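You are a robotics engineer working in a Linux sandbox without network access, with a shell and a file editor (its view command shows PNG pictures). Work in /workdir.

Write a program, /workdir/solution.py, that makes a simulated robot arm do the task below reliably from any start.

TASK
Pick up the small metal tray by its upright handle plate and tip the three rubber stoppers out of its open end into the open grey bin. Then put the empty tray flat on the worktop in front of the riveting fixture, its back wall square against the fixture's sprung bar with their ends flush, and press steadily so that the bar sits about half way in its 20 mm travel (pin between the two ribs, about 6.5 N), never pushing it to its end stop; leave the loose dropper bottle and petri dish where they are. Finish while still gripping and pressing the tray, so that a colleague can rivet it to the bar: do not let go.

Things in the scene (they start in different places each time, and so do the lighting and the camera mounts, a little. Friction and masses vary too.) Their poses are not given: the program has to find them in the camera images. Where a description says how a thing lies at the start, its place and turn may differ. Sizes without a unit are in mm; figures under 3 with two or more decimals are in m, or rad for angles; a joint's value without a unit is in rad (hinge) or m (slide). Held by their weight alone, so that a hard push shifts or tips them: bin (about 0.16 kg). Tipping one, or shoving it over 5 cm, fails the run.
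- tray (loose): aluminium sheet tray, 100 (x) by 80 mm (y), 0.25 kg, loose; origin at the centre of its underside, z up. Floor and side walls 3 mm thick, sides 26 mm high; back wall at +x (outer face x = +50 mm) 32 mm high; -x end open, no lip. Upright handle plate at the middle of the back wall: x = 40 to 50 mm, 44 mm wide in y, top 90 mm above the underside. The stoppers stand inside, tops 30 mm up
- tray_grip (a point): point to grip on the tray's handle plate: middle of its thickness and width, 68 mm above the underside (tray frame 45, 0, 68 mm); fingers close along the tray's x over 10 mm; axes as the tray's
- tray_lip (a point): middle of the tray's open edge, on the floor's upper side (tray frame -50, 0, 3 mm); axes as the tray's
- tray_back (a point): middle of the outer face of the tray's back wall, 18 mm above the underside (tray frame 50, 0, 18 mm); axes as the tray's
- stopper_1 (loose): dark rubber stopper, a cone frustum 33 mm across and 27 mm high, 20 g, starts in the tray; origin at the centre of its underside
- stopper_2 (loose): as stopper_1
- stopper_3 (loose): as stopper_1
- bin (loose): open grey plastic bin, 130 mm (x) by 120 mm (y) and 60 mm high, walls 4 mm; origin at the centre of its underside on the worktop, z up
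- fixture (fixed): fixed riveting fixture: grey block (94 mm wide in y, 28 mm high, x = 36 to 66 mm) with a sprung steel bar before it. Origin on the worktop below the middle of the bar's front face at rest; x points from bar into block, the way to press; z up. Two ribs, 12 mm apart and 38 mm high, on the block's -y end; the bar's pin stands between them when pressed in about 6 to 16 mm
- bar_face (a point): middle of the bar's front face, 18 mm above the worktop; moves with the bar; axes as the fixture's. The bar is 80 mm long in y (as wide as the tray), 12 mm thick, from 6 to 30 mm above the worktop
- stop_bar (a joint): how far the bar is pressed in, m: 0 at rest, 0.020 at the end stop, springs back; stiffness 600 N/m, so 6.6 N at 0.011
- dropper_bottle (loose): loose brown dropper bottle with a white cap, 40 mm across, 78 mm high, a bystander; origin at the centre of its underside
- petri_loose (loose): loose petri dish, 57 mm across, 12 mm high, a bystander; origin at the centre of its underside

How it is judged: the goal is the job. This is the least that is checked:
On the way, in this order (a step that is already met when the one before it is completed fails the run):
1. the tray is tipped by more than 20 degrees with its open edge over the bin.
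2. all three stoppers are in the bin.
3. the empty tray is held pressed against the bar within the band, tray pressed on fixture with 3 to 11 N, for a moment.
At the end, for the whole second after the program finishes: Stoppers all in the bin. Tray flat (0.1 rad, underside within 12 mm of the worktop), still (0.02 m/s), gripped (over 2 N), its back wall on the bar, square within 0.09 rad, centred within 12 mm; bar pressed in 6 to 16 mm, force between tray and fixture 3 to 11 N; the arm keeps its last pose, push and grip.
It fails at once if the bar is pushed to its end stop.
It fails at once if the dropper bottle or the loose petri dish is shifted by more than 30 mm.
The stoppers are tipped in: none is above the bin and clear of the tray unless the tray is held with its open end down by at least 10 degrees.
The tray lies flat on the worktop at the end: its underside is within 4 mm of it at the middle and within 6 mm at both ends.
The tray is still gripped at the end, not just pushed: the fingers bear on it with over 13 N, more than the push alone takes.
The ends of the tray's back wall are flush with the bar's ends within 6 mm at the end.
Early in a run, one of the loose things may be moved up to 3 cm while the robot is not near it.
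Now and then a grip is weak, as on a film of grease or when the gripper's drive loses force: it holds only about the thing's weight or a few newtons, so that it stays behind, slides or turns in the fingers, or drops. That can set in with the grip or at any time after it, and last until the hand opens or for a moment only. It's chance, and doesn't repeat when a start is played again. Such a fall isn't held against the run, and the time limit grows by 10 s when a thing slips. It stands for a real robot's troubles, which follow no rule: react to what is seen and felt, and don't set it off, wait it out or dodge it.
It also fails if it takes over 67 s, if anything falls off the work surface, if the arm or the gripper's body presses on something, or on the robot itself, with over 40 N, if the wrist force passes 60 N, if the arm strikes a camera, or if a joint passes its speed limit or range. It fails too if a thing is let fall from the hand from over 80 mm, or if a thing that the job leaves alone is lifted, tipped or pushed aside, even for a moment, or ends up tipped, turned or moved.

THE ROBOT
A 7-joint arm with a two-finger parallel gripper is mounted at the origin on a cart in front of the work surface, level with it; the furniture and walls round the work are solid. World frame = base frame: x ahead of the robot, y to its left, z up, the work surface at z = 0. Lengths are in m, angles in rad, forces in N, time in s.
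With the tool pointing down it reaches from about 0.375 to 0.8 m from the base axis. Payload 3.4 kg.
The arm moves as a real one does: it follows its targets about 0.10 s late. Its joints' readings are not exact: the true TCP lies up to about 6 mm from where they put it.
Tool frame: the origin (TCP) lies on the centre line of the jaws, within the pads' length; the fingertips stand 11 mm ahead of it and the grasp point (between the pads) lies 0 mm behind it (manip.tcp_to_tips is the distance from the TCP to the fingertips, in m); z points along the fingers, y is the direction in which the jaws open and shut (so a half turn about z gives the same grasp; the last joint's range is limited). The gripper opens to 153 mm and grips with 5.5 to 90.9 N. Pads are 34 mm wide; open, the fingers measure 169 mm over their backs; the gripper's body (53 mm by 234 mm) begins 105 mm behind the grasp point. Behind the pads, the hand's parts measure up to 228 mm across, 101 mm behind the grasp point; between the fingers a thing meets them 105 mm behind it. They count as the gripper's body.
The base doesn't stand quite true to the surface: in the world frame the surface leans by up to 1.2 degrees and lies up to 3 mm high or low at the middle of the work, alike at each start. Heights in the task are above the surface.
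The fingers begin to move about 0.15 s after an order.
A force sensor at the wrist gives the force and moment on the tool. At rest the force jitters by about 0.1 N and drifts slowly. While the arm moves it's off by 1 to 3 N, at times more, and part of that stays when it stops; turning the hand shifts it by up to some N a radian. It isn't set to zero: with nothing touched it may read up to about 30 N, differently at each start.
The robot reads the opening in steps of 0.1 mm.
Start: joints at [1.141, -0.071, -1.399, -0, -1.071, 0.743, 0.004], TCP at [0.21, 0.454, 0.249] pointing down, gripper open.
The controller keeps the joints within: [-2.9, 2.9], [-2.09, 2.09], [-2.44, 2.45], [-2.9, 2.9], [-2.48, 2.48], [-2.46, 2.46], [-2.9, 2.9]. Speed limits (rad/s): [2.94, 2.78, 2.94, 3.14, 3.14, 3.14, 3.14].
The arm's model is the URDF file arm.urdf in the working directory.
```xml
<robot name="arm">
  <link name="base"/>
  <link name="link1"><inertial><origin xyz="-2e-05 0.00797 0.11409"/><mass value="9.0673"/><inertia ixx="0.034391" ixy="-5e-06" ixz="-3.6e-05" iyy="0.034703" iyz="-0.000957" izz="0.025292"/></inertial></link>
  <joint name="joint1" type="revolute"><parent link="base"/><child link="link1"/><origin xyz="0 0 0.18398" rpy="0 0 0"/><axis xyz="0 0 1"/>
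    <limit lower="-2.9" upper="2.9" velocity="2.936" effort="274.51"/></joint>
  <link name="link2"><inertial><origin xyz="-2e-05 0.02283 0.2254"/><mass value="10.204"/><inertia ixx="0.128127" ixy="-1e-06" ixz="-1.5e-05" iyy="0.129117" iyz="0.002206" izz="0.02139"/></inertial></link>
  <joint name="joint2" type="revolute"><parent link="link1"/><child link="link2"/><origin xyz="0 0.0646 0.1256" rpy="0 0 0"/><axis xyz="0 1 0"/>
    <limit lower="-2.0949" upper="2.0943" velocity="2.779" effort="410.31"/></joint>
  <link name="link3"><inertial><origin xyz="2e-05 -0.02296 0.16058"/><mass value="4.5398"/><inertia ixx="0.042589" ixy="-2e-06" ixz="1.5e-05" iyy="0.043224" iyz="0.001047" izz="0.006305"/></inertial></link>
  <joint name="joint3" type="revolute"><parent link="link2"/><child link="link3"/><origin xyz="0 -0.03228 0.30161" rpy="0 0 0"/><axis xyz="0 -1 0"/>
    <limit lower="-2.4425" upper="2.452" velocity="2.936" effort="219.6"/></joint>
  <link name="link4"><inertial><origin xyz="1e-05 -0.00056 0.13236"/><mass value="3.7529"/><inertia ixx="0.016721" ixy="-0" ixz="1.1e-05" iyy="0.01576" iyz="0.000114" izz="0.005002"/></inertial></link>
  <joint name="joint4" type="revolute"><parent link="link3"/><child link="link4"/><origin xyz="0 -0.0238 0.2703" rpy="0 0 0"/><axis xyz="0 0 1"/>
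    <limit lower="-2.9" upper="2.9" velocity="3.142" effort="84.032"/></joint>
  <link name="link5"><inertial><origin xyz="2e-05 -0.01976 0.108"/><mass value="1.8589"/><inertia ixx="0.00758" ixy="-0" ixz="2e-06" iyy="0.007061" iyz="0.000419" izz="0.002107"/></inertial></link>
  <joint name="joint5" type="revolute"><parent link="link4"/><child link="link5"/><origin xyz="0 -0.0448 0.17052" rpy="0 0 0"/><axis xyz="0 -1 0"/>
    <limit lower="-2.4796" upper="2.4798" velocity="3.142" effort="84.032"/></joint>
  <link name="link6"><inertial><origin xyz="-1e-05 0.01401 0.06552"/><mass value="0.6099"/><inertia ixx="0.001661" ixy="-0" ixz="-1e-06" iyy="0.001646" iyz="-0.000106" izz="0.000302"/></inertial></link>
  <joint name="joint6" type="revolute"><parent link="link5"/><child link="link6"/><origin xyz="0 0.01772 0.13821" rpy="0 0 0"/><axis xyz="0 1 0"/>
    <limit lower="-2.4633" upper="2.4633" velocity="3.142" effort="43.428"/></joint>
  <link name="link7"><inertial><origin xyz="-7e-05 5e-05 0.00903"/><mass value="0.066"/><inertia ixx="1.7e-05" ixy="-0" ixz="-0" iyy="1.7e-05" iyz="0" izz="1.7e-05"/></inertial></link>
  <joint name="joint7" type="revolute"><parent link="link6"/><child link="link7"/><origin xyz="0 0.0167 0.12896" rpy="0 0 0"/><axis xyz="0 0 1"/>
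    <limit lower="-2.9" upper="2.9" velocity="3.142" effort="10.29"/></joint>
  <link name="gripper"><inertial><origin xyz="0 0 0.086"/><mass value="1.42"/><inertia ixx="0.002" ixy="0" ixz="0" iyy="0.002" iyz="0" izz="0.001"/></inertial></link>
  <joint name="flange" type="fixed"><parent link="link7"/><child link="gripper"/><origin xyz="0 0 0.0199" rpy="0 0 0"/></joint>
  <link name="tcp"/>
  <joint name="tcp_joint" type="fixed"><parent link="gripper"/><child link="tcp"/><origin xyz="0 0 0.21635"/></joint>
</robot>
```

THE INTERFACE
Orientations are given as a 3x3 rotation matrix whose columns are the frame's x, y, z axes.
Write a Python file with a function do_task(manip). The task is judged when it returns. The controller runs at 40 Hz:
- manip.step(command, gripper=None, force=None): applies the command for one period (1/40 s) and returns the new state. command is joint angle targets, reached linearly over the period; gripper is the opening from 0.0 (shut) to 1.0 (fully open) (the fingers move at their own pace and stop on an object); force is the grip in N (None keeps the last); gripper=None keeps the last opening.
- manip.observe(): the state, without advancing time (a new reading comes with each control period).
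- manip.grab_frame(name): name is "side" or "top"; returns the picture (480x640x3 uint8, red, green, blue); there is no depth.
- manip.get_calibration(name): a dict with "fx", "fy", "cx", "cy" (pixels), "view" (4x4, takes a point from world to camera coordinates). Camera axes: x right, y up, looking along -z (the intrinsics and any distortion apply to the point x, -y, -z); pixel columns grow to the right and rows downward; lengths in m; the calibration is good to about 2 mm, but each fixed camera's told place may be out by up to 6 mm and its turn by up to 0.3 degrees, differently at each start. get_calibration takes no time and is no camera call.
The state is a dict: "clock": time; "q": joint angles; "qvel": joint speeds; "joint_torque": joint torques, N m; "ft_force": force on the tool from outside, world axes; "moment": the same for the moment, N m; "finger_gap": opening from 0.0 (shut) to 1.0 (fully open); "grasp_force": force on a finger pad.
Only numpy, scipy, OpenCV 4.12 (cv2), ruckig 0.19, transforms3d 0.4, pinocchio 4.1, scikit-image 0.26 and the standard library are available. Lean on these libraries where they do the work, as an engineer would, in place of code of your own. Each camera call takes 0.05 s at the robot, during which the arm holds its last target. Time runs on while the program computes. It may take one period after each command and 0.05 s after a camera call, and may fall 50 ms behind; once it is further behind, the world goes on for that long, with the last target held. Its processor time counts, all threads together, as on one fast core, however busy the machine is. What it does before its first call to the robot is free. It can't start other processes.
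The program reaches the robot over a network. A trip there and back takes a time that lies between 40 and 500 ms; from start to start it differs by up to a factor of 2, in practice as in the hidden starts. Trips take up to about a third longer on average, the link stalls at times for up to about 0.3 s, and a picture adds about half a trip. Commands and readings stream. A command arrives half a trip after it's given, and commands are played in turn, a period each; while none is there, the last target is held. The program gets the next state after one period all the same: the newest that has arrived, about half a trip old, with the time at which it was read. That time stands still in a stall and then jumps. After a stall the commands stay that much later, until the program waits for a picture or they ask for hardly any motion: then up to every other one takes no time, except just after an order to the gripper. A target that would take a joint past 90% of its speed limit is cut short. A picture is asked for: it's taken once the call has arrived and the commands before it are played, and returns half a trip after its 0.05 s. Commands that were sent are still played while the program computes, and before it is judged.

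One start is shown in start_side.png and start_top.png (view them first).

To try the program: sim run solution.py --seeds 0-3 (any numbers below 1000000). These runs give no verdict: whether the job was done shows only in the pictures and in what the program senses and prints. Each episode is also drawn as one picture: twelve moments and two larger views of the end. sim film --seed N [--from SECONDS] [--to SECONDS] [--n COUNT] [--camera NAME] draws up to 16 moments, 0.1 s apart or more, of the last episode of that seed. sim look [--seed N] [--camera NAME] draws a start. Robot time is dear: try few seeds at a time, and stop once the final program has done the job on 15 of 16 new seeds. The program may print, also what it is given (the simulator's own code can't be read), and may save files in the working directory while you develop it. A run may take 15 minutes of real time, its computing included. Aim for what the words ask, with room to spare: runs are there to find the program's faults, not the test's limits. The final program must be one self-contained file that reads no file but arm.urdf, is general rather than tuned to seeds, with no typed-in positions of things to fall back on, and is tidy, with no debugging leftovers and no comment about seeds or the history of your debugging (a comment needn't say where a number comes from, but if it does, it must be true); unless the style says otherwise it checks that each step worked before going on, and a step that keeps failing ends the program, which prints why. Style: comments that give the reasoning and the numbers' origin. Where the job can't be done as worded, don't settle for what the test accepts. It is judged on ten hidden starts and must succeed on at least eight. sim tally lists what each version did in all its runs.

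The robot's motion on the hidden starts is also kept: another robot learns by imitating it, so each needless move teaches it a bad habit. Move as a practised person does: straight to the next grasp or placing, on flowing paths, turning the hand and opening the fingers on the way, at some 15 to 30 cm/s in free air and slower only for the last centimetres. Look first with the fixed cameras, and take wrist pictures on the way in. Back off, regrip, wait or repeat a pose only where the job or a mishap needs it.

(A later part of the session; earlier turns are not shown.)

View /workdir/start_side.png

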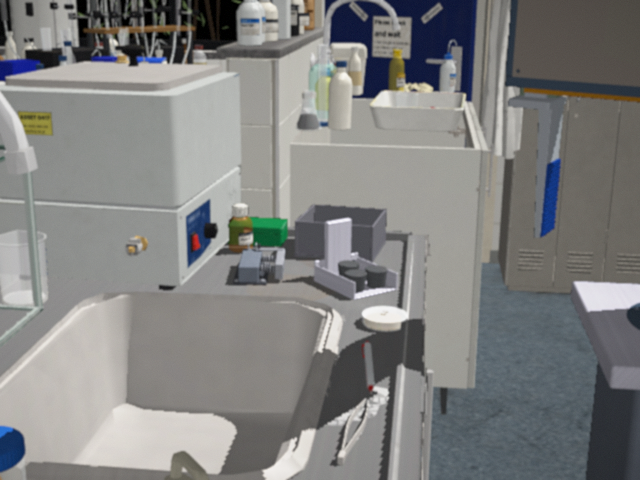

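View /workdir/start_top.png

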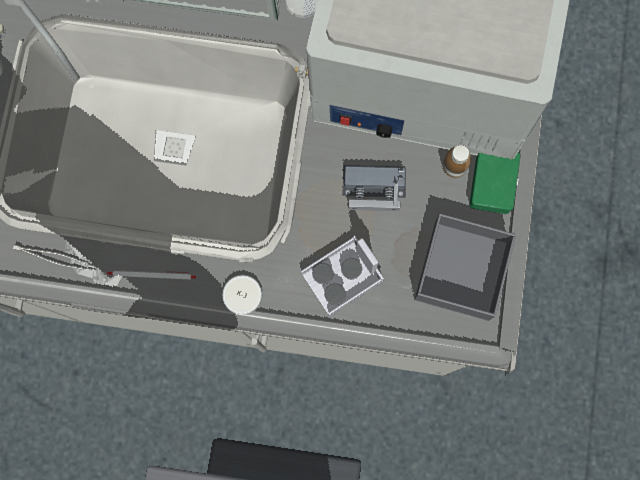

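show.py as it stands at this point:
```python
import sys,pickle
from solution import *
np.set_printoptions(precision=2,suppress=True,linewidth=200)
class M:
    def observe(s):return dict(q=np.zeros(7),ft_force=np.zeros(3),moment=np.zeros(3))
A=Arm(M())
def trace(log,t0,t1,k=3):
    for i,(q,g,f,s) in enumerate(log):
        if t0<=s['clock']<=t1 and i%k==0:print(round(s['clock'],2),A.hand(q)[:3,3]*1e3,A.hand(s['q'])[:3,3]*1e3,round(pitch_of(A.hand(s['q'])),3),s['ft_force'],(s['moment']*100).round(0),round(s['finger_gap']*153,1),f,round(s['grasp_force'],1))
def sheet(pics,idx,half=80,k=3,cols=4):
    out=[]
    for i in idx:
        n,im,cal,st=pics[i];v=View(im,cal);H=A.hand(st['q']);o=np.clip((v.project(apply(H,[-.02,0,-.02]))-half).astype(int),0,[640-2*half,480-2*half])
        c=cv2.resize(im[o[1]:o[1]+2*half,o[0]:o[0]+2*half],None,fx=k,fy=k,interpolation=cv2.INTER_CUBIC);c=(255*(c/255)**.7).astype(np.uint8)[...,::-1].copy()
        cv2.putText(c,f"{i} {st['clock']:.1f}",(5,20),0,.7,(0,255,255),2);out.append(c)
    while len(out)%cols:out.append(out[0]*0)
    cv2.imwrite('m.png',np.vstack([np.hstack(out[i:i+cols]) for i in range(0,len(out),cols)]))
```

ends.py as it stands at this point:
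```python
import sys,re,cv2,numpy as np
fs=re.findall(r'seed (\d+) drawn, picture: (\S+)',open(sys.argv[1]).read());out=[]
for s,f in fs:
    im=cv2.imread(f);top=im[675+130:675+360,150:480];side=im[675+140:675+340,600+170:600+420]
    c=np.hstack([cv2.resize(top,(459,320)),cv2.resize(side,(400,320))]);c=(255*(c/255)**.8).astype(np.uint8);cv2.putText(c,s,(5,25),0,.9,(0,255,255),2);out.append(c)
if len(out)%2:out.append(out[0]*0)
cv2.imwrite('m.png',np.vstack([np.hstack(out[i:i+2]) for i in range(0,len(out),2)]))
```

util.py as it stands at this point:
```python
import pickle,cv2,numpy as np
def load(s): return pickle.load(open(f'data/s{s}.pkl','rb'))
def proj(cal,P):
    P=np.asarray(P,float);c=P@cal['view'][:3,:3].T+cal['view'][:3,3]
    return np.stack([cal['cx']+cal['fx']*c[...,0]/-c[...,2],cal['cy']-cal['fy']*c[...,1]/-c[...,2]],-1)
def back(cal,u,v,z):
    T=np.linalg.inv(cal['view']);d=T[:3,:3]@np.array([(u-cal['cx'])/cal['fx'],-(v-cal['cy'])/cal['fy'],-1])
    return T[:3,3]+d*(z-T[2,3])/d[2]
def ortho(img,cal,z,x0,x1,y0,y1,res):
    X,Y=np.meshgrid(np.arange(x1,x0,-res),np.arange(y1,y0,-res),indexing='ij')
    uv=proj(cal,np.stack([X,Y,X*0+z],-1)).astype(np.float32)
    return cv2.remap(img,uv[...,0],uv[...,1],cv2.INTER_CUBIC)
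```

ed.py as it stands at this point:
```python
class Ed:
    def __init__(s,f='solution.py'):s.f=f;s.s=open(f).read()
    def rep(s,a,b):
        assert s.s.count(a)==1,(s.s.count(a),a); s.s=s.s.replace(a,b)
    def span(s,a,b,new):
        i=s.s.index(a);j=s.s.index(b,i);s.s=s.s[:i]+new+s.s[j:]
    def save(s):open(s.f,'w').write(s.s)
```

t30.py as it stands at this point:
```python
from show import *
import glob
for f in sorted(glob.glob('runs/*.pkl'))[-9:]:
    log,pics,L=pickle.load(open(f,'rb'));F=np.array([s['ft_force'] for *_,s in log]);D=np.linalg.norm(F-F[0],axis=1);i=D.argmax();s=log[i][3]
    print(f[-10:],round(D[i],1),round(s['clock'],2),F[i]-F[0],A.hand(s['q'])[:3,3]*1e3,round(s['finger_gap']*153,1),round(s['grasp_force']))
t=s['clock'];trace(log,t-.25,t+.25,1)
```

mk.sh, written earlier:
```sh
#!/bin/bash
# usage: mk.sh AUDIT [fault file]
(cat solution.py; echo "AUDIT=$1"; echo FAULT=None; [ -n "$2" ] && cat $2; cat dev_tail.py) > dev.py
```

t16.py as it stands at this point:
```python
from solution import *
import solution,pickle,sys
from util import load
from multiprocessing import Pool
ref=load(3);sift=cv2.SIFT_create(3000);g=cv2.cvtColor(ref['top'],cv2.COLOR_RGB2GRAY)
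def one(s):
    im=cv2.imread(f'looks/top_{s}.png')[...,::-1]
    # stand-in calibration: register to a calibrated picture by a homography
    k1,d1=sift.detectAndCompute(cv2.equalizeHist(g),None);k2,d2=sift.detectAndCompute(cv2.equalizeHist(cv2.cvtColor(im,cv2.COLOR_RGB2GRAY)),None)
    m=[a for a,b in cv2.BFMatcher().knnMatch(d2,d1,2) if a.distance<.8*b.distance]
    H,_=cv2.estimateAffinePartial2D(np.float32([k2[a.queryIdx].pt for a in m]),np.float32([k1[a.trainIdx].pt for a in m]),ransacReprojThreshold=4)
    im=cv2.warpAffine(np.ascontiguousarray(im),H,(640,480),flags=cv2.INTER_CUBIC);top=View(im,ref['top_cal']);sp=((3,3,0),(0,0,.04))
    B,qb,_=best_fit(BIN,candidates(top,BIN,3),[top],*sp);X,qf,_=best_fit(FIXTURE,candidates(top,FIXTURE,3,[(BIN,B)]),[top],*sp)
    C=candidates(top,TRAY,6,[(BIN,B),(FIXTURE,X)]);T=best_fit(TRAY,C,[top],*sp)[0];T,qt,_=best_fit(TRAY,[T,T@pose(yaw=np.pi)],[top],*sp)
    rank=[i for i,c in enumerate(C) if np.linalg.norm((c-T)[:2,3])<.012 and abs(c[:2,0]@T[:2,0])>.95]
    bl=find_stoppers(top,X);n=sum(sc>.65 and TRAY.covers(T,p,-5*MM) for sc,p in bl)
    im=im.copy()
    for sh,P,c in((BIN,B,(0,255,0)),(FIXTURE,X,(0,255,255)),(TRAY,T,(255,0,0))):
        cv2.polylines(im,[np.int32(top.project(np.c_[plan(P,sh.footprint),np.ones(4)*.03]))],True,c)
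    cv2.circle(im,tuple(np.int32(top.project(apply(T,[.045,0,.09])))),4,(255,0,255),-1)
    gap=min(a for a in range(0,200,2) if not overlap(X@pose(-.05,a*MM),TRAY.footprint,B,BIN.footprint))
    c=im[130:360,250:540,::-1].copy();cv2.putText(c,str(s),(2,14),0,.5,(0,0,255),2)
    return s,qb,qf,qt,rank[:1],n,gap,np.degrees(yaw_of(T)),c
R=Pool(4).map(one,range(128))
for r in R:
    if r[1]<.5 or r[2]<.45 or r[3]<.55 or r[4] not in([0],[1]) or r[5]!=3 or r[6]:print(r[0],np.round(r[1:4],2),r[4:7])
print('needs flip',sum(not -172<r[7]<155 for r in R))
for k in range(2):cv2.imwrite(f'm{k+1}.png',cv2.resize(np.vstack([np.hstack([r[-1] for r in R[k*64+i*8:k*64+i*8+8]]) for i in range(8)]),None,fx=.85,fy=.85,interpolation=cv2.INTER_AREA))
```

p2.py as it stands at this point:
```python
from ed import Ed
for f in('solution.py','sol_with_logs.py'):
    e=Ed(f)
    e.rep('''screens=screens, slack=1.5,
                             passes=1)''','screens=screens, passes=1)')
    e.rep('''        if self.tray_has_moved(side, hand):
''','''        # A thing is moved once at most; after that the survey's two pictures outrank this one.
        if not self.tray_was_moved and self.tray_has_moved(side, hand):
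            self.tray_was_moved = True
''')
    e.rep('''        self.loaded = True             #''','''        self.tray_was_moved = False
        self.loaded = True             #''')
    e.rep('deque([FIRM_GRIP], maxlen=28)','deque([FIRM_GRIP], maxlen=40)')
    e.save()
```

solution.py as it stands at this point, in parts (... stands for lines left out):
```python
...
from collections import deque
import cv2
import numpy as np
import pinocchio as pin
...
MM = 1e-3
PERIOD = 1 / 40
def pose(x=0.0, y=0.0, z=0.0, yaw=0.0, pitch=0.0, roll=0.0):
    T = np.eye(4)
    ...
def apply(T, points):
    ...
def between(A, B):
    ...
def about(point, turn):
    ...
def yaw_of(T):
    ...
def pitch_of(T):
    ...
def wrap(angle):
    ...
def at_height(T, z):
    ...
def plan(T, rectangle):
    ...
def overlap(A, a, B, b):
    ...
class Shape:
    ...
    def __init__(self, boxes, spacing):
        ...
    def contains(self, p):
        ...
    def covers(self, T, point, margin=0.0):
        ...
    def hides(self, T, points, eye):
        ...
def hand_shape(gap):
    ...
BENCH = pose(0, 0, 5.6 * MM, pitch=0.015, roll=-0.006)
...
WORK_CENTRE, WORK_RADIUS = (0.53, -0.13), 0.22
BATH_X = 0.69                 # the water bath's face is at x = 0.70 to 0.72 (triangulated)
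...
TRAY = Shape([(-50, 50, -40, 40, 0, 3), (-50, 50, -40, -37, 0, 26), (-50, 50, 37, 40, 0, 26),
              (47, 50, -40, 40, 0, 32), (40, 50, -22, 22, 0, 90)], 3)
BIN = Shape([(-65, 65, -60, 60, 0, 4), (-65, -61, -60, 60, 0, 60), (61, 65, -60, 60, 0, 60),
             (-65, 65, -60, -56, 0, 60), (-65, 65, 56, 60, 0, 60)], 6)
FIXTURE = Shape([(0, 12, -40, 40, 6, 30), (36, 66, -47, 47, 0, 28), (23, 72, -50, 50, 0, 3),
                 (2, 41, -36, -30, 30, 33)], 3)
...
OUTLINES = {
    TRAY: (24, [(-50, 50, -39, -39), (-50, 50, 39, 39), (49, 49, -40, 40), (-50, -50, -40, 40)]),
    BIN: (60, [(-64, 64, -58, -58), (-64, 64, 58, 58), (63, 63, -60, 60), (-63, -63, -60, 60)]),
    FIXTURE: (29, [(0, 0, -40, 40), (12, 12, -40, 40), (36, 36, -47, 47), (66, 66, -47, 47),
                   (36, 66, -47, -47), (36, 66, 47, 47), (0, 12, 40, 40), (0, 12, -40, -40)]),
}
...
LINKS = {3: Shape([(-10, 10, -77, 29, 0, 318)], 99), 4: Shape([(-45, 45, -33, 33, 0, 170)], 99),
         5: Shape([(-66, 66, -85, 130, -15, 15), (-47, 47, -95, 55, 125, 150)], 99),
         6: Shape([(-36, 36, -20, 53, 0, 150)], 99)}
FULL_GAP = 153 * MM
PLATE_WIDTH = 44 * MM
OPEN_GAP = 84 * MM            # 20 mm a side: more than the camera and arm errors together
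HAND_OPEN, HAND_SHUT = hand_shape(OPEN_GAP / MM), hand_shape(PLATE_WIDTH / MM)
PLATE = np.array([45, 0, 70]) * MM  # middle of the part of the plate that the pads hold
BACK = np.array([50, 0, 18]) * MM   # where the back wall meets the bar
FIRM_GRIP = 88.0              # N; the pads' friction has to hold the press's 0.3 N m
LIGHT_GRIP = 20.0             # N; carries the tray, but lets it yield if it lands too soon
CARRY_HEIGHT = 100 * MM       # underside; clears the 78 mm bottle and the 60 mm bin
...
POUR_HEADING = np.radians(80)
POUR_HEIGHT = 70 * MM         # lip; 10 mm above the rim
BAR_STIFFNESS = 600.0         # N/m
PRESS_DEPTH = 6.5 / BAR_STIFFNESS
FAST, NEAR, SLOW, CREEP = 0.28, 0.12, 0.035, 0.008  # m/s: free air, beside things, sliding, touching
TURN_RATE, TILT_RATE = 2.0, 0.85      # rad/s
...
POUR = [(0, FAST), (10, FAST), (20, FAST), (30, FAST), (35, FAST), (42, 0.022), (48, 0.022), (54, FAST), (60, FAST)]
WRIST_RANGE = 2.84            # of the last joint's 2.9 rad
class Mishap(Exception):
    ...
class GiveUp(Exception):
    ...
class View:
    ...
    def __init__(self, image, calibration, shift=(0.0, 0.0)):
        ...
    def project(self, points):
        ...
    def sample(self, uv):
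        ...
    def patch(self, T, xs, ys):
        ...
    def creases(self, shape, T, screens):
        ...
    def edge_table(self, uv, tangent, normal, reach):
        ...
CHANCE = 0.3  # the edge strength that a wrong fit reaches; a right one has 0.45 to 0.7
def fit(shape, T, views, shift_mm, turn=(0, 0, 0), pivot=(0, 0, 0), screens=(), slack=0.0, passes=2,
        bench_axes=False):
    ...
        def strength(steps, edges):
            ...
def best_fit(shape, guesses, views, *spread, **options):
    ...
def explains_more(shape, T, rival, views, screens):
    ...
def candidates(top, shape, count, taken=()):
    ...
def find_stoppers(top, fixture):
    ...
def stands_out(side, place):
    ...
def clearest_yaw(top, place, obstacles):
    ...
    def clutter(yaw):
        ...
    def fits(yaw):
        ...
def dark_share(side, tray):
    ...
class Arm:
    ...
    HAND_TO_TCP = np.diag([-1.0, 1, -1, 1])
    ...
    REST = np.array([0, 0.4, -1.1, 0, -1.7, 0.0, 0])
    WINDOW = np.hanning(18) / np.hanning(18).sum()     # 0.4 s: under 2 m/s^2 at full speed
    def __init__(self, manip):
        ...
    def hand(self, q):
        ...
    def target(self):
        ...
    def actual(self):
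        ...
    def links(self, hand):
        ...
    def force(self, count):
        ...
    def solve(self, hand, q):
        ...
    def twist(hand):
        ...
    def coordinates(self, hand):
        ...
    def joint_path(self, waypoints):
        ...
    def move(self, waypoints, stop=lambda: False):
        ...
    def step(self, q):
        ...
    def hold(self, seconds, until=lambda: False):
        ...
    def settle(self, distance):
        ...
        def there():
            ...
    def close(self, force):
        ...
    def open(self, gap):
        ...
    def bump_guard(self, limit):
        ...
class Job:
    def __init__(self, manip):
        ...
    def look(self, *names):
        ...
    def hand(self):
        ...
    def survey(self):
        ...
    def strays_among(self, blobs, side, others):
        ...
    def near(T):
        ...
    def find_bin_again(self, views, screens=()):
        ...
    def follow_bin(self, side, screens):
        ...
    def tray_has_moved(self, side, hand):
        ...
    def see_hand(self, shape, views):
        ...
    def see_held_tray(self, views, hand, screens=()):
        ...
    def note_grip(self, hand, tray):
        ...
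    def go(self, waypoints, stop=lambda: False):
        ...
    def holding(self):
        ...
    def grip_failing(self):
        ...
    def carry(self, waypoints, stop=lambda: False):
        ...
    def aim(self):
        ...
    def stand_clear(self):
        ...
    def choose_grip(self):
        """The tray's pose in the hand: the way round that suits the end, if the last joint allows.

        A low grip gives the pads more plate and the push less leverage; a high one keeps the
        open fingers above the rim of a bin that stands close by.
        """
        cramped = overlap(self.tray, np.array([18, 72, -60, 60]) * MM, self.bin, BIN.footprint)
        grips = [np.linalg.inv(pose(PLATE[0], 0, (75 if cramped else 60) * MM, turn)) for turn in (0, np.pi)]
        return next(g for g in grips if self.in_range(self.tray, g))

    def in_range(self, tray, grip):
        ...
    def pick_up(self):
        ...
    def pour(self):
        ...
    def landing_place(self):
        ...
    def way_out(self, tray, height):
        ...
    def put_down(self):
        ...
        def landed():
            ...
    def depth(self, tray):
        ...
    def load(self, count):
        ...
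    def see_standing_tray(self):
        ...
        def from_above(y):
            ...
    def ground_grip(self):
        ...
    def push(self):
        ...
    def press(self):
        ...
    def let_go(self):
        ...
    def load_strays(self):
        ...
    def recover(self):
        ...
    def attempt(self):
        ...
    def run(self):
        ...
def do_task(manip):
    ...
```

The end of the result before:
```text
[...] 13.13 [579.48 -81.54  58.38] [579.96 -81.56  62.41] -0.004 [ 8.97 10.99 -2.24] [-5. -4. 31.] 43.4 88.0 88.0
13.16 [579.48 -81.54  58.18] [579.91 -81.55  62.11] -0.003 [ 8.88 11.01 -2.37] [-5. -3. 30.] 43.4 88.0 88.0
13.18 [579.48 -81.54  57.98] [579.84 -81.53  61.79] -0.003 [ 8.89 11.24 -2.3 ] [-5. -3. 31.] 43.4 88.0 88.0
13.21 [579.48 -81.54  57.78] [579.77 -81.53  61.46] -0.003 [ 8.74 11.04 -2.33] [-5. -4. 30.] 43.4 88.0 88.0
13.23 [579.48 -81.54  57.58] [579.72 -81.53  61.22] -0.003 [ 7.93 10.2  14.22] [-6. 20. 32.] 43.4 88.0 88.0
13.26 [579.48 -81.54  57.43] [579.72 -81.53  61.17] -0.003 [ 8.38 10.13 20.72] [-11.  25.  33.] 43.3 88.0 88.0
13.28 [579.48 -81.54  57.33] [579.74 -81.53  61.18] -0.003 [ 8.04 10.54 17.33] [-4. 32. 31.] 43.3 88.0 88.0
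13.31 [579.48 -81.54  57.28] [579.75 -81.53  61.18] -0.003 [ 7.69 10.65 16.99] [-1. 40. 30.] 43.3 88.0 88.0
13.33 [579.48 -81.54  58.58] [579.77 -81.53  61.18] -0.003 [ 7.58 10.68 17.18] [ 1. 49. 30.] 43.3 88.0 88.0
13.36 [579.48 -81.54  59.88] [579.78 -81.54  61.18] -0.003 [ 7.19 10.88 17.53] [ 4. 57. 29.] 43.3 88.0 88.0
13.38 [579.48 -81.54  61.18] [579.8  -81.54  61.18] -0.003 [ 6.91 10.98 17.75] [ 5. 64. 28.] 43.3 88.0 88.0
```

```bash
cd /workdir && python - <<'E'
from show import *
import glob
for f in sorted(glob.glob('runs/*.pkl'))[4:]:
    log,pics,L=pickle.load(open(f,'rb'));print([(round(a[1],1),round(a[2],1)) for a in L if a[0]=='touch'],end=' ')
print();trace(log,11.9,13.9,2)
E
```

```text
Traceback (most recent call last):
  File "<stdin>", line 4, in <module>
TypeError: type numpy.ndarray doesn't define __round__ method
```

```bash
cd /workdir && python - <<'E'
from show import *
import glob
for f in sorted(glob.glob('runs/*.pkl'))[4:]:
    log,pics,L=pickle.load(open(f,'rb'));print([np.round(a[1:3],1).tolist() for a in L if a[0]=='touch' and np.ndim(a[1])==0],end=' ')
print();trace(log,11.9,13.9,2)
E
```

```text
[] [[0.8, 2.0]] [[0.2, 1.7]] [[0.7, 1.8]] [[0.7, 1.7], [0.3, 1.6]] [[0.4, 1.7], [3.3, 1.8]] [[0.3, 1.7]] [[0.5, 1.7]] [[0.4, 3.1]] [[0.4, 1.8], [0.3, 1.9]] [] [] [] [] [] [[0.2, 1.8]] [[0.3, 3.9]] 
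12.13 [578.02 -81.56  72.37] [557.85 -81.86  90.98] 0.002 [ 8.66 11.07 -2.05] [-6. -6. 31.] 43.9 20.0 20.0
12.18 [579.05 -81.54  70.08] [559.48 -82.16  93.04] -0.002 [ 8.83 10.91 -1.77] [-7. -3. 30.] 43.9 20.0 20.0
12.23 [579.42 -81.54  68.23] [561.47 -82.36  93.95] -0.006 [ 7.12 10.73 -0.45] [-5. 14. 31.] 43.9 20.0 20.0
12.28 [579.48 -81.54  66.73] [564.97 -82.47  92.56] -0.01 [ 7.98 10.92 -0.72] [-7.  6. 30.] 43.9 20.0 20.0
12.33 [579.48 -81.54  65.54] [568.97 -82.36  88.91] -0.01 [ 8.48 11.25 -1.36] [-6. -1. 32.] 43.9 20.0 20.0
12.38 [579.48 -81.54  64.66] [572.79 -82.17  83.92] -0.009 [ 9.38 10.6  -2.7 ] [-6. -6. 31.] 43.9 20.0 20.0
12.43 [579.48 -81.54  64.05] [575.97 -81.95  78.68] -0.006 [ 9.72 10.92 -2.59] [ -4. -10.  31.] 43.9 20.0 20.0
12.48 [579.48 -81.54  63.58] [578.19 -81.77  74.01] -0.004 [ 9.12 11.34 -2.9 ] [ -5. -11.  31.] 43.9 20.0 20.0
12.53 [579.48 -81.54  63.18] [579.32 -81.64  70.35] -0.002 [ 9.43 10.53 -2.94] [ -5. -14.  30.] 43.9 20.0 20.0
12.58 [579.48 -81.54  62.78] [579.33 -81.53  67.85] 0.0 [ 9.07 10.79 -2.96] [-5. -9. 30.] 43.9 20.0 20.0
12.63 [579.48 -81.54  62.38] [579.04 -81.47  66.41] 0.001 [ 8.37 10.85 -2.56] [-6. -3. 31.] 43.9 88.0 20.0
12.68 [579.48 -81.54  61.98] [578.92 -81.45  65.4 ] 0.001 [ 8.46 10.87 -2.59] [-6. -4. 30.] 43.9 88.0 20.0
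12.73 [579.48 -81.54  61.58] [578.8  -81.43  64.6 ] 0.0 [ 8.69 11.01 -2.6 ] [-6. -3. 31.] 43.9 88.0 20.0
12.78 [579.48 -81.54  61.18] [578.71 -81.41  64.03] -0.0 [ 8.71 10.87 -2.42] [-6. -2. 32.] 43.9 88.0 20.0
12.83 [579.48 -81.54  60.78] [578.79 -81.41  63.68] -0.001 [ 8.88 10.92 -2.16] [-5. -2. 32.] 43.9 88.0 20.0
12.88 [579.48 -81.54  60.38] [579.06 -81.45  63.51] -0.001 [ 8.84 11.18 -2.4 ] [-5. -3. 32.] 43.9 88.0 20.0
12.93 [579.48 -81.54  59.98] [579.4  -81.49  63.44] -0.002 [ 8.89 10.92 -2.39] [-7. -3. 31.] 43.4 88.0 88.0
12.98 [579.48 -81.54  59.58] [579.72 -81.54  63.37] -0.003 [ 8.83 10.98 -2.18] [-5. -3. 32.] 43.4 88.0 88.0
13.03 [579.48 -81.54  59.18] [579.93 -81.56  63.23] -0.004 [ 8.76 11.   -1.87] [-6. -4. 30.] 43.4 88.0 88.0
13.08 [579.48 -81.54  58.78] [580.   -81.57  62.91] -0.004 [ 8.7  11.06 -2.07] [-5. -5. 31.] 43.4 88.0 88.0
13.13 [579.48 -81.54  58.38] [579.96 -81.56  62.41] -0.004 [ 8.97 10.99 -2.24] [-5. -4. 31.] 43.4 88.0 88.0
13.18 [579.48 -81.54  57.98] [579.84 -81.53  61.79] -0.003 [ 8.89 11.24 -2.3 ] [-5. -3. 31.] 43.4 88.0 88.0
13.23 [579.48 -81.54  57.58] [579.72 -81.53  61.22] -0.003 [ 7.93 10.2  14.22] [-6. 20. 32.] 43.4 88.0 88.0
13.28 [579.48 -81.54  57.33] [579.74 -81.53  61.18] -0.003 [ 8.04 10.54 17.33] [-4. 32. 31.] 43.3 88.0 88.0
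13.33 [579.48 -81.54  58.58] [579.77 -81.53  61.18] -0.003 [ 7.58 10.68 17.18] [ 1. 49. 30.] 43.3 88.0 88.0
13.38 [579.48 -81.54  61.18] [579.8  -81.54  61.18] -0.003 [ 6.91 10.98 17.75] [ 5. 64. 28.] 43.3 88.0 88.0
```

```bash
cd /workdir && sim run solution.py --seeds 406-410 | tee o2.txt | grep -v drawn; python ends.py o2.txt; sim tally | grep stands
```

View /workdir/m.png

```text
seed 406: stopped at 4.63 s: the force at the wrist passed 60 N (4.63 s, 0.63 s of it while the program computed)
  peaks (forces smoothed over 0.04 s; joint_speed as a share of its limit): {'wrist_N': 61.83, 'joint_speed': 0.41}
seed 407: ran (18.72 s, 1.05 s of it while the program computed)
  peaks (forces smoothed over 0.04 s; joint_speed as a share of its limit): {'wrist_N': 14.89, 'joint_speed': 0.74}
  printed:
    Holding the tray on the bar: 9.0 mm in, 6.8 N, -0.5 mm from flush.
seed 408: ran (17.62 s, 1.05 s of it while the program computed)
  peaks (forces smoothed over 0.04 s; joint_speed as a share of its limit): {'wrist_N': 15.23, 'joint_speed': 0.67}
  printed:
    Holding the tray on the bar: 9.6 mm in, 5.9 N, 1.4 mm from flush.
seed 409: ran (16.78 s, 1.07 s of it while the program computed)
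  peaks (forces smoothed over 0.04 s; joint_speed as a share of its limit): {'wrist_N': 16.93, 'joint_speed': 0.69}
  printed:
    Holding the tray on the bar: 9.1 mm in, 6.7 N, 0.3 mm from flush.
seed 410: ran (19.22 s, 1.18 s of it while the program computed)
  peaks (forces smoothed over 0.04 s; joint_speed as a share of its limit): {'wrist_N': 15.4, 'joint_speed': 0.7}
  printed:
    Holding the tray on the bar: 9.2 mm in, 6.7 N, -0.9 mm from flush.
5 run
version 16, solution.py as it stands: 11 runs, on seeds 400-410; peak wrist force 62 N, highest fall 47 mm, largest shift of a thing to be left alone 0 mm
```

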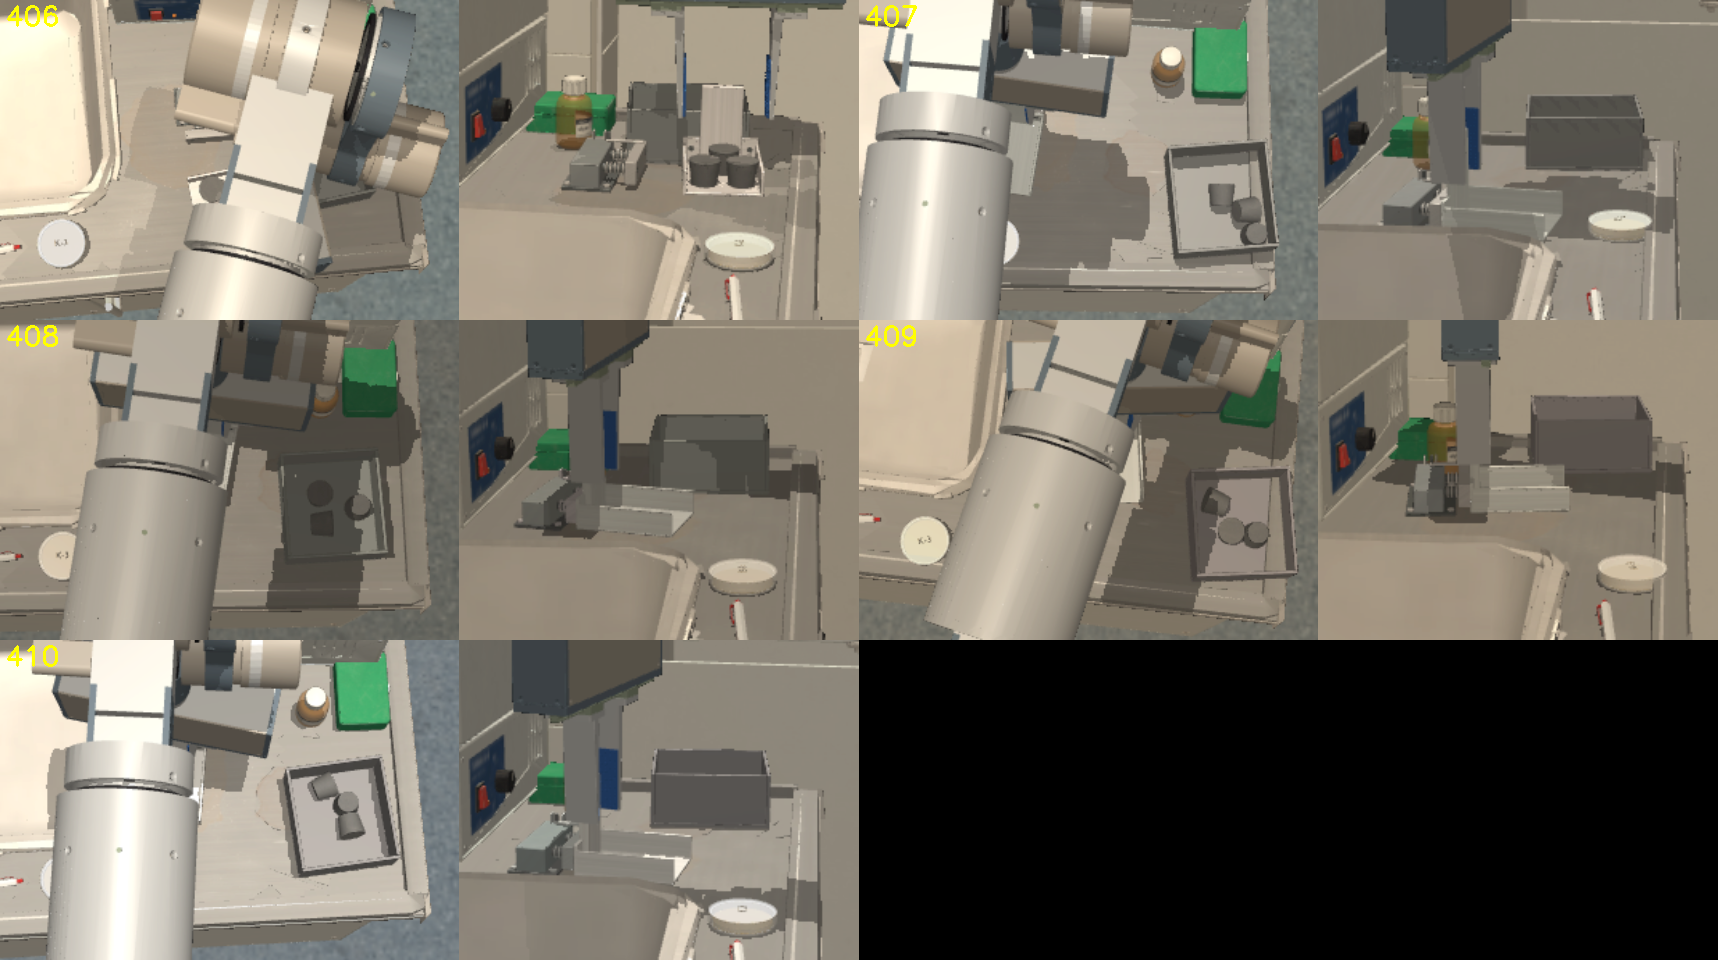

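```bash
cd /workdir && sim film --seed 406 --from 0 --to 4.6 --n 16 --camera top; LIMIT=3.95 ./mk.sh 0; sim run dev.py --seeds 406
```

View /workdir/pics/part_7_406.png

```text
picture: /workdir/pics/part_7_406.png
seed 406: ran (5.3 s, 0.51 s of it while the program computed)
  peaks (forces smoothed over 0.04 s; joint_speed as a share of its limit): {'wrist_N': 1.94, 'joint_speed': 0.41}
  printed:
     0.22 survey 0.608 [ 0.472 -0.133] -1.459 [ 0.531 -0.265] [ 0.553 -0.12 ] -0.012
     0.22 stray? 0.667 [ 0.632 -0.242] False -0.407
     0.22 stray? 0.655 [0.361 0.004] False -0.123
     0.22 stoppers 3 0 [] [0.92, 0.9, 0.84, 0.67, 0.65, 0.63]
     3.73 hand 0.557 [-0.835  0.    -1.47 ] [-0.835  0.    -1.47 ]
     3.73 moved? 0.528 0.535 [-0.093  1.542]
     3.73 bin 0.527 [ 0.534 -0.272] -2.98
    Stopping dev time limit
     3.96 finished False
    runs/r1799224534758862446.pkl
seed 406 drawn, picture: /workdir/pics/film_87_406.png
1 run
```

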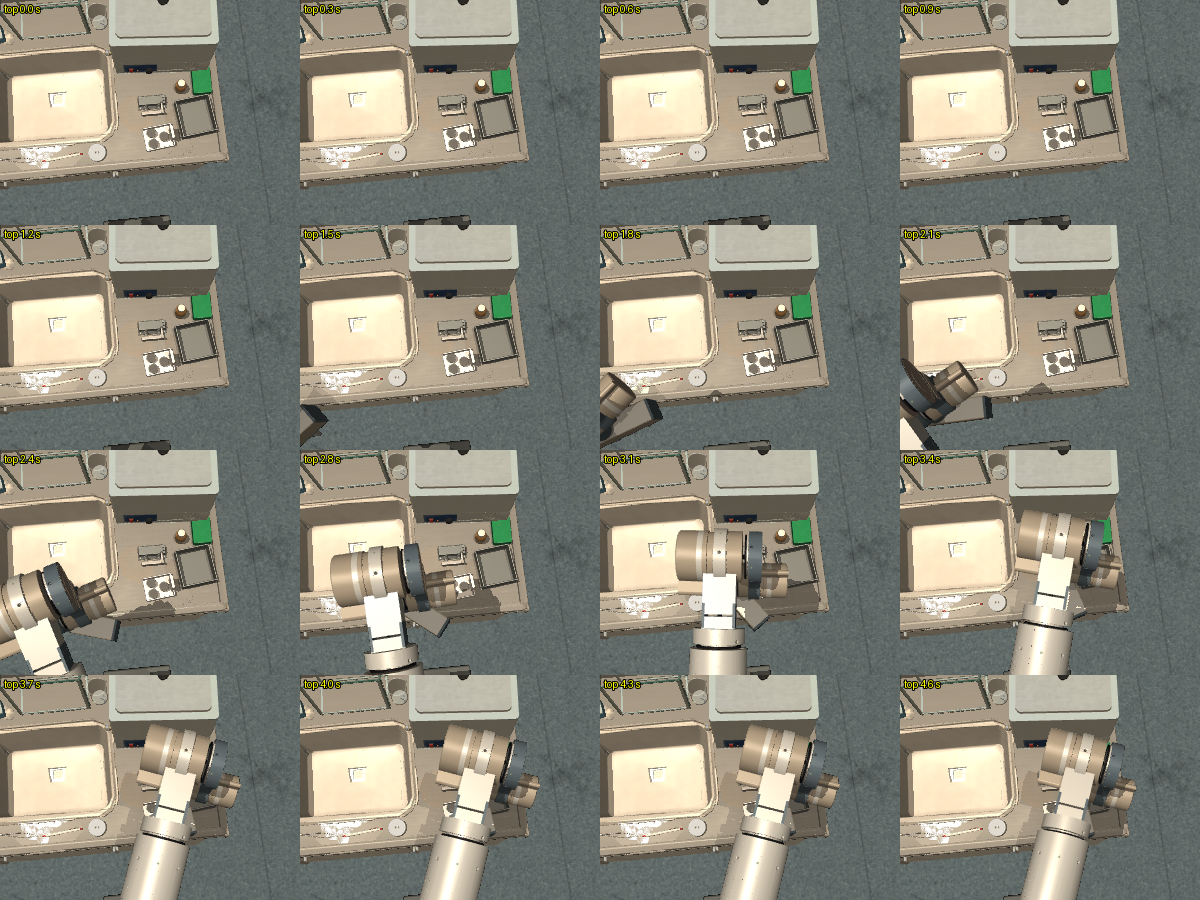

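```bash
cd /workdir && cat t16.py; cat > t31.py <<'E'
from solution import *
from util import load
import pickle
from multiprocessing import Pool
cal=load(0)['top_cal']
def one(s):
    im=cv2.imread(f'looks/top_{s}.png')[...,::-1].copy();top=View(im,cal);sp=((3,3,0),(0,0,.04))
    B=best_fit(BIN,candidates(top,BIN,3),[top],*sp)[0];F=best_fit(FIXTURE,candidates(top,FIXTURE,3,[(BIN,B)]),[top],*sp)[0]
    T=best_fit(TRAY,candidates(top,TRAY,6,[(BIN,B),(FIXTURE,F)]),[top],*sp)[0];T=best_fit(TRAY,[T,T@pose(yaw=np.pi)],[top],*sp)[0]
    def disc(z,r,x0,x1,y0,y1):
        xs,ys=np.arange(x0,x1,.002),np.arange(y0,y1,.002);g=top.patch(pose(z=z),xs,ys).mean(2);gx,gy=(cv2.Sobel(g,-1,*d,scale=1/8) for d in((0,1),(1,0)));ring=0
        for a in np.arange(32)*np.pi/16:
            c,n=np.cos(a),np.sin(a);e=np.maximum(-(gx*c+gy*n)-.5*abs(gy*c-gx*n),0);e=e/(e+.02);ring=ring+np.roll(e,(-int(round(r*c/.002)),-int(round(r*n/.002))),(0,1))/32
        i,j=np.unravel_index(ring.argmax(),ring.shape);return np.array([xs[i],ys[j],ring.max()])
    return B,F,T,disc(.012,.028,.33,.7,-.3,.2),disc(.078,.011,.5,.72,-.34,-.05)
def dist(T,rect,p):
    x,y,_=apply(np.linalg.inv(T),[p[0],p[1],0]);x0,x1,y0,y1=rect;return np.hypot(max(x0-x*1e3,0,x*1e3-x1),max(y0-y*1e3,0,y*1e3-y1))
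if __name__=='__main__':
    R=Pool().map(one,range(128));pickle.dump(R,open('R.pkl','wb'));np.set_printoptions(precision=3,suppress=True,linewidth=200)
    for k in(3,4):P=np.array([r[k] for r in R]);print(np.percentile(P,[0,3,50,97,100],axis=0).T)
    for n,d in dict(petri_land=[dist(F,(-110,10,-40,40),P)-28.5 for B,F,T,P,O in R],bottle_land=[dist(F,(-140,10,-50,50),O)-20 for B,F,T,P,O in R],bottle_grasp=[dist(T,(28,62,-50,50),O)-20 for B,F,T,P,O in R]).items():
        o=np.argsort(d)[:10];print(n,[(int(i),int(d[i])) for i in o])
    for m in(10,25,35,45):print(m,np.mean([overlap(T,np.array([28-m,62+m,-50-m,50+m])*MM,B,BIN.footprint) for B,F,T,P,O in R]))
E
OMP_NUM_THREADS=1 python t31.py
```

```text
from solution import *
import solution,pickle,sys
from util import load
from multiprocessing import Pool
ref=load(3);sift=cv2.SIFT_create(3000);g=cv2.cvtColor(ref['top'],cv2.COLOR_RGB2GRAY)
def one(s):
    im=cv2.imread(f'looks/top_{s}.png')[...,::-1]
    # stand-in calibration: register to a calibrated picture by a homography
    k1,d1=sift.detectAndCompute(cv2.equalizeHist(g),None);k2,d2=sift.detectAndCompute(cv2.equalizeHist(cv2.cvtColor(im,cv2.COLOR_RGB2GRAY)),None)
    m=[a for a,b in cv2.BFMatcher().knnMatch(d2,d1,2) if a.distance<.8*b.distance]
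    H,_=cv2.estimateAffinePartial2D(np.float32([k2[a.queryIdx].pt for a in m]),np.float32([k1[a.trainIdx].pt for a in m]),ransacReprojThreshold=4)
    im=cv2.warpAffine(np.ascontiguousarray(im),H,(640,480),flags=cv2.INTER_CUBIC);top=View(im,ref['top_cal']);sp=((3,3,0),(0,0,.04))
    B,qb,_=best_fit(BIN,candidates(top,BIN,3),[top],*sp);X,qf,_=best_fit(FIXTURE,candidates(top,FIXTURE,3,[(BIN,B)]),[top],*sp)
    C=candidates(top,TRAY,6,[(BIN,B),(FIXTURE,X)]);T=best_fit(TRAY,C,[top],*sp)[0];T,qt,_=best_fit(TRAY,[T,T@pose(yaw=np.pi)],[top],*sp)
    rank=[i for i,c in enumerate(C) if np.linalg.norm((c-T)[:2,3])<.012 and abs(c[:2,0]@T[:2,0])>.95]
    bl=find_stoppers(top,X);n=sum(sc>.65 and TRAY.covers(T,p,-5*MM) for sc,p in bl)
    im=im.copy()
    for sh,P,c in((BIN,B,(0,255,0)),(FIXTURE,X,(0,255,255)),(TRAY,T,(255,0,0))):
        cv2.polylines(im,[np.int32(top.project(np.c_[plan(P,sh.footprint),np.ones(4)*.03]))],True,c)
    cv2.circle(im,tuple(np.int32(top.project(apply(T,[.045,0,.09])))),4,(255,0,255),-1)
    gap=min(a for a in range(0,200,2) if not overlap(X@pose(-.05,a*MM),TRAY.footprint,B,BIN.footprint))
    c=im[130:360,250:540,::-1].copy();cv2.putText(c,str(s),(2,14),0,.5,(0,0,255),2)
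    return s,qb,qf,qt,rank[:1],n,gap,np.degrees(yaw_of(T)),c
R=Pool(4).map(one,range(128))
for r in R:
    if r[1]<.5 or r[2]<.45 or r[3]<.55 or r[4] not in([0],[1]) or r[5]!=3 or r[6]:print(r[0],np.round(r[1:4],2),r[4:7])
print('needs flip',sum(not -172<r[7]<155 for r in R))
for k in range(2):cv2.imwrite(f'm{k+1}.png',cv2.resize(np.vstack([np.hstack([r[-1] for r in R[k*64+i*8:k*64+i*8+8]]) for i in range(8)]),None,fx=.85,fy=.85,interpolation=cv2.INTER_AREA))
[[ 0.402  0.414  0.446  0.472  0.484]
 [-0.046  0.048  0.09   0.114  0.12 ]
 [ 0.663  0.739  0.866  0.913  0.92 ]]
[[ 0.588  0.604  0.658  0.693  0.706]
 [-0.268 -0.254 -0.218 -0.178 -0.158]
 [ 0.823  0.849  0.903  0.92   0.931]]
petri_land [(56, 24), (118, 31), (52, 36), (19, 41), (33, 43), (86, 45), (38, 48), (72, 48), (123, 49), (4, 52)]
bottle_land [(115, 33), (92, 35), (97, 41), (90, 41), (50, 42), (106, 44), (21, 47), (28, 48), (81, 49), (99, 50)]
bottle_grasp [(110, 51), (62, 52), (114, 63), (5, 68), (56, 72), (75, 79), (7, 79), (115, 83), (3, 84), (81, 85)]
10 0.0078125
25 0.2265625
35 0.2890625
45 0.40625
```

```bash
cd /workdir && cat > p4.py <<'E'
from ed import Ed
for f in('solution.py','sol_with_logs.py'):
    e=Ed(f)
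    e.rep('''        cramped = overlap(self.tray, np.array([18, 72, -60, 60]) * MM, self.bin, BIN.footprint)
''','''        # The bin may yet be moved by 30 mm, and its y and the hand's may be 15 mm out together.
        fingers = np.array([28, 62, -50, 50]) + np.array([-45, 45, -45, 45])
        cramped = overlap(self.tray, fingers * MM, self.bin, BIN.footprint)
''')
    e.save()
E
python p4.py; LIMIT=30 ./mk.sh 1; sim run dev.py --seeds 406,5 | grep -v 'sideways\| hand \|stray?'; python t30.py | head -9 | tail -2
```

```text
seed 406: ran (22.93 s, 1.18 s of it while the program computed)
  peaks (forces smoothed over 0.04 s; joint_speed as a share of its limit): {'wrist_N': 20.88, 'joint_speed': 0.64}
  printed:
     0.22 survey 0.608 [ 0.472 -0.133] -1.459 [ 0.531 -0.265] [ 0.553 -0.12 ] -0.012
     0.22 stoppers 3 0 [] [0.92, 0.9, 0.84, 0.67, 0.65, 0.63]
     3.80 moved? 0.532 0.53 [-0.115  1.215]
     3.80 bin 0.509 [ 0.533 -0.27 ] -2.984
     5.77 held 0.531 0.507 [ 4.42   0.556 -0.883] -0.032 -0.034 yaw -0.005
     5.77 bin 0.506 [ 0.523 -0.248] -2.965
    10.88 held 0.646 0.579 [ 3.16   0.954 -0.691] 0.003 -1.044 yaw 0.001
    10.88 bin 0.717 [ 0.52 -0.24] -3.034
    14.83 touch 0.504 2.364
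    15.15 held 0.593 0.498 [-1.79  -0.125 -1.013] 0.023 0.021 yaw -0.009
    15.15 dark 0.0 depth -0.013
    16.82 pushed 1.575 0.001 0.588 12.311
    17.06 held 0.595 0.509 [-0.079  1.213 -1.548] 0.014 0.018 yaw 0.005
    17.31 press 8.985 9.994 [6.47  2.402 0.054] 0.018
    Holding the tray on the bar: 9.0 mm in, 6.5 N, -0.1 mm from flush.
    17.31 finished True
    18.14 held 0.6 0.529 [ 0.32   1.235 -1.495] 0.003 0.021 yaw 0.001
    18.14 after [6.436 2.306 0.052] 9.097 0.021
    21.62 AUDIT depth,lateral,yaw 9.515 0.471 0.431 0.597 in bin 2
    runs/r1799224635471120131.pkl
seed 5: ran (23.06 s, 1.26 s of it while the program computed)
  peaks (forces smoothed over 0.04 s; joint_speed as a share of its limit): {'wrist_N': 15.3, 'joint_speed': 0.72}
  printed:
     0.27 survey 0.57 [ 0.54  -0.114] -1.405 [ 0.481 -0.27 ] [ 0.612 -0.074] -0.083
     0.27 stoppers 3 0 [] [0.93, 0.91, 0.84]
     3.92 moved? 0.435 0.44 [-0.097  2.871]
     3.92 bin 0.681 [ 0.481 -0.271] 3.005
     5.92 held 0.443 0.423 [-0.009 -0.304 -0.523] -0.024 -0.025 yaw -0.002
     5.92 bin 0.654 [ 0.454 -0.28 ] 3.008
    10.86 held 0.631 0.602 [ 1.987 -0.268 -1.644] 0.0 -1.045 yaw 0.007
    10.86 bin 0.644 [ 0.455 -0.28 ] 3.007
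    14.79 touch 0.552 2.091
    15.09 held 0.588 0.548 [-1.368  1.347 -3.373] 0.019 0.017 yaw -0.008
    15.09 dark 0.0 depth -0.012
    16.67 pushed 1.45 -0.014 0.684 12.573
    16.97 held 0.58 0.54 [ 0.803  1.966 -4.614] 0.019 0.024 yaw 0.004
    17.24 press 9.298 10.01 [6.661 3.233 0.101] 0.024
    Holding the tray on the bar: 9.3 mm in, 6.7 N, -0.0 mm from flush.
    17.24 finished True
    18.14 held 0.567 0.549 [ 0.478  2.051 -4.61 ] 0.004 0.028 yaw 0.003
    18.14 after [6.665 3.233 0.106] 9.333 0.028
    21.67 AUDIT depth,lateral,yaw 9.708 0.379 -0.224 0.587 in bin 2
    runs/r1799224636779417717.pkl
seed 5 drawn, picture: /workdir/pics/film_89_5.png
seed 406 drawn, picture: /workdir/pics/film_89_406.png
2 run
120131.pkl 18.0 14.83 [-0.21  3.61 17.66] [ 536.07 -119.65   76.91] 43.3 88
417717.pkl 14.8 14.79 [-0.24  0.56 14.78] [599.31 -72.28  77.61] 43.3 88
```

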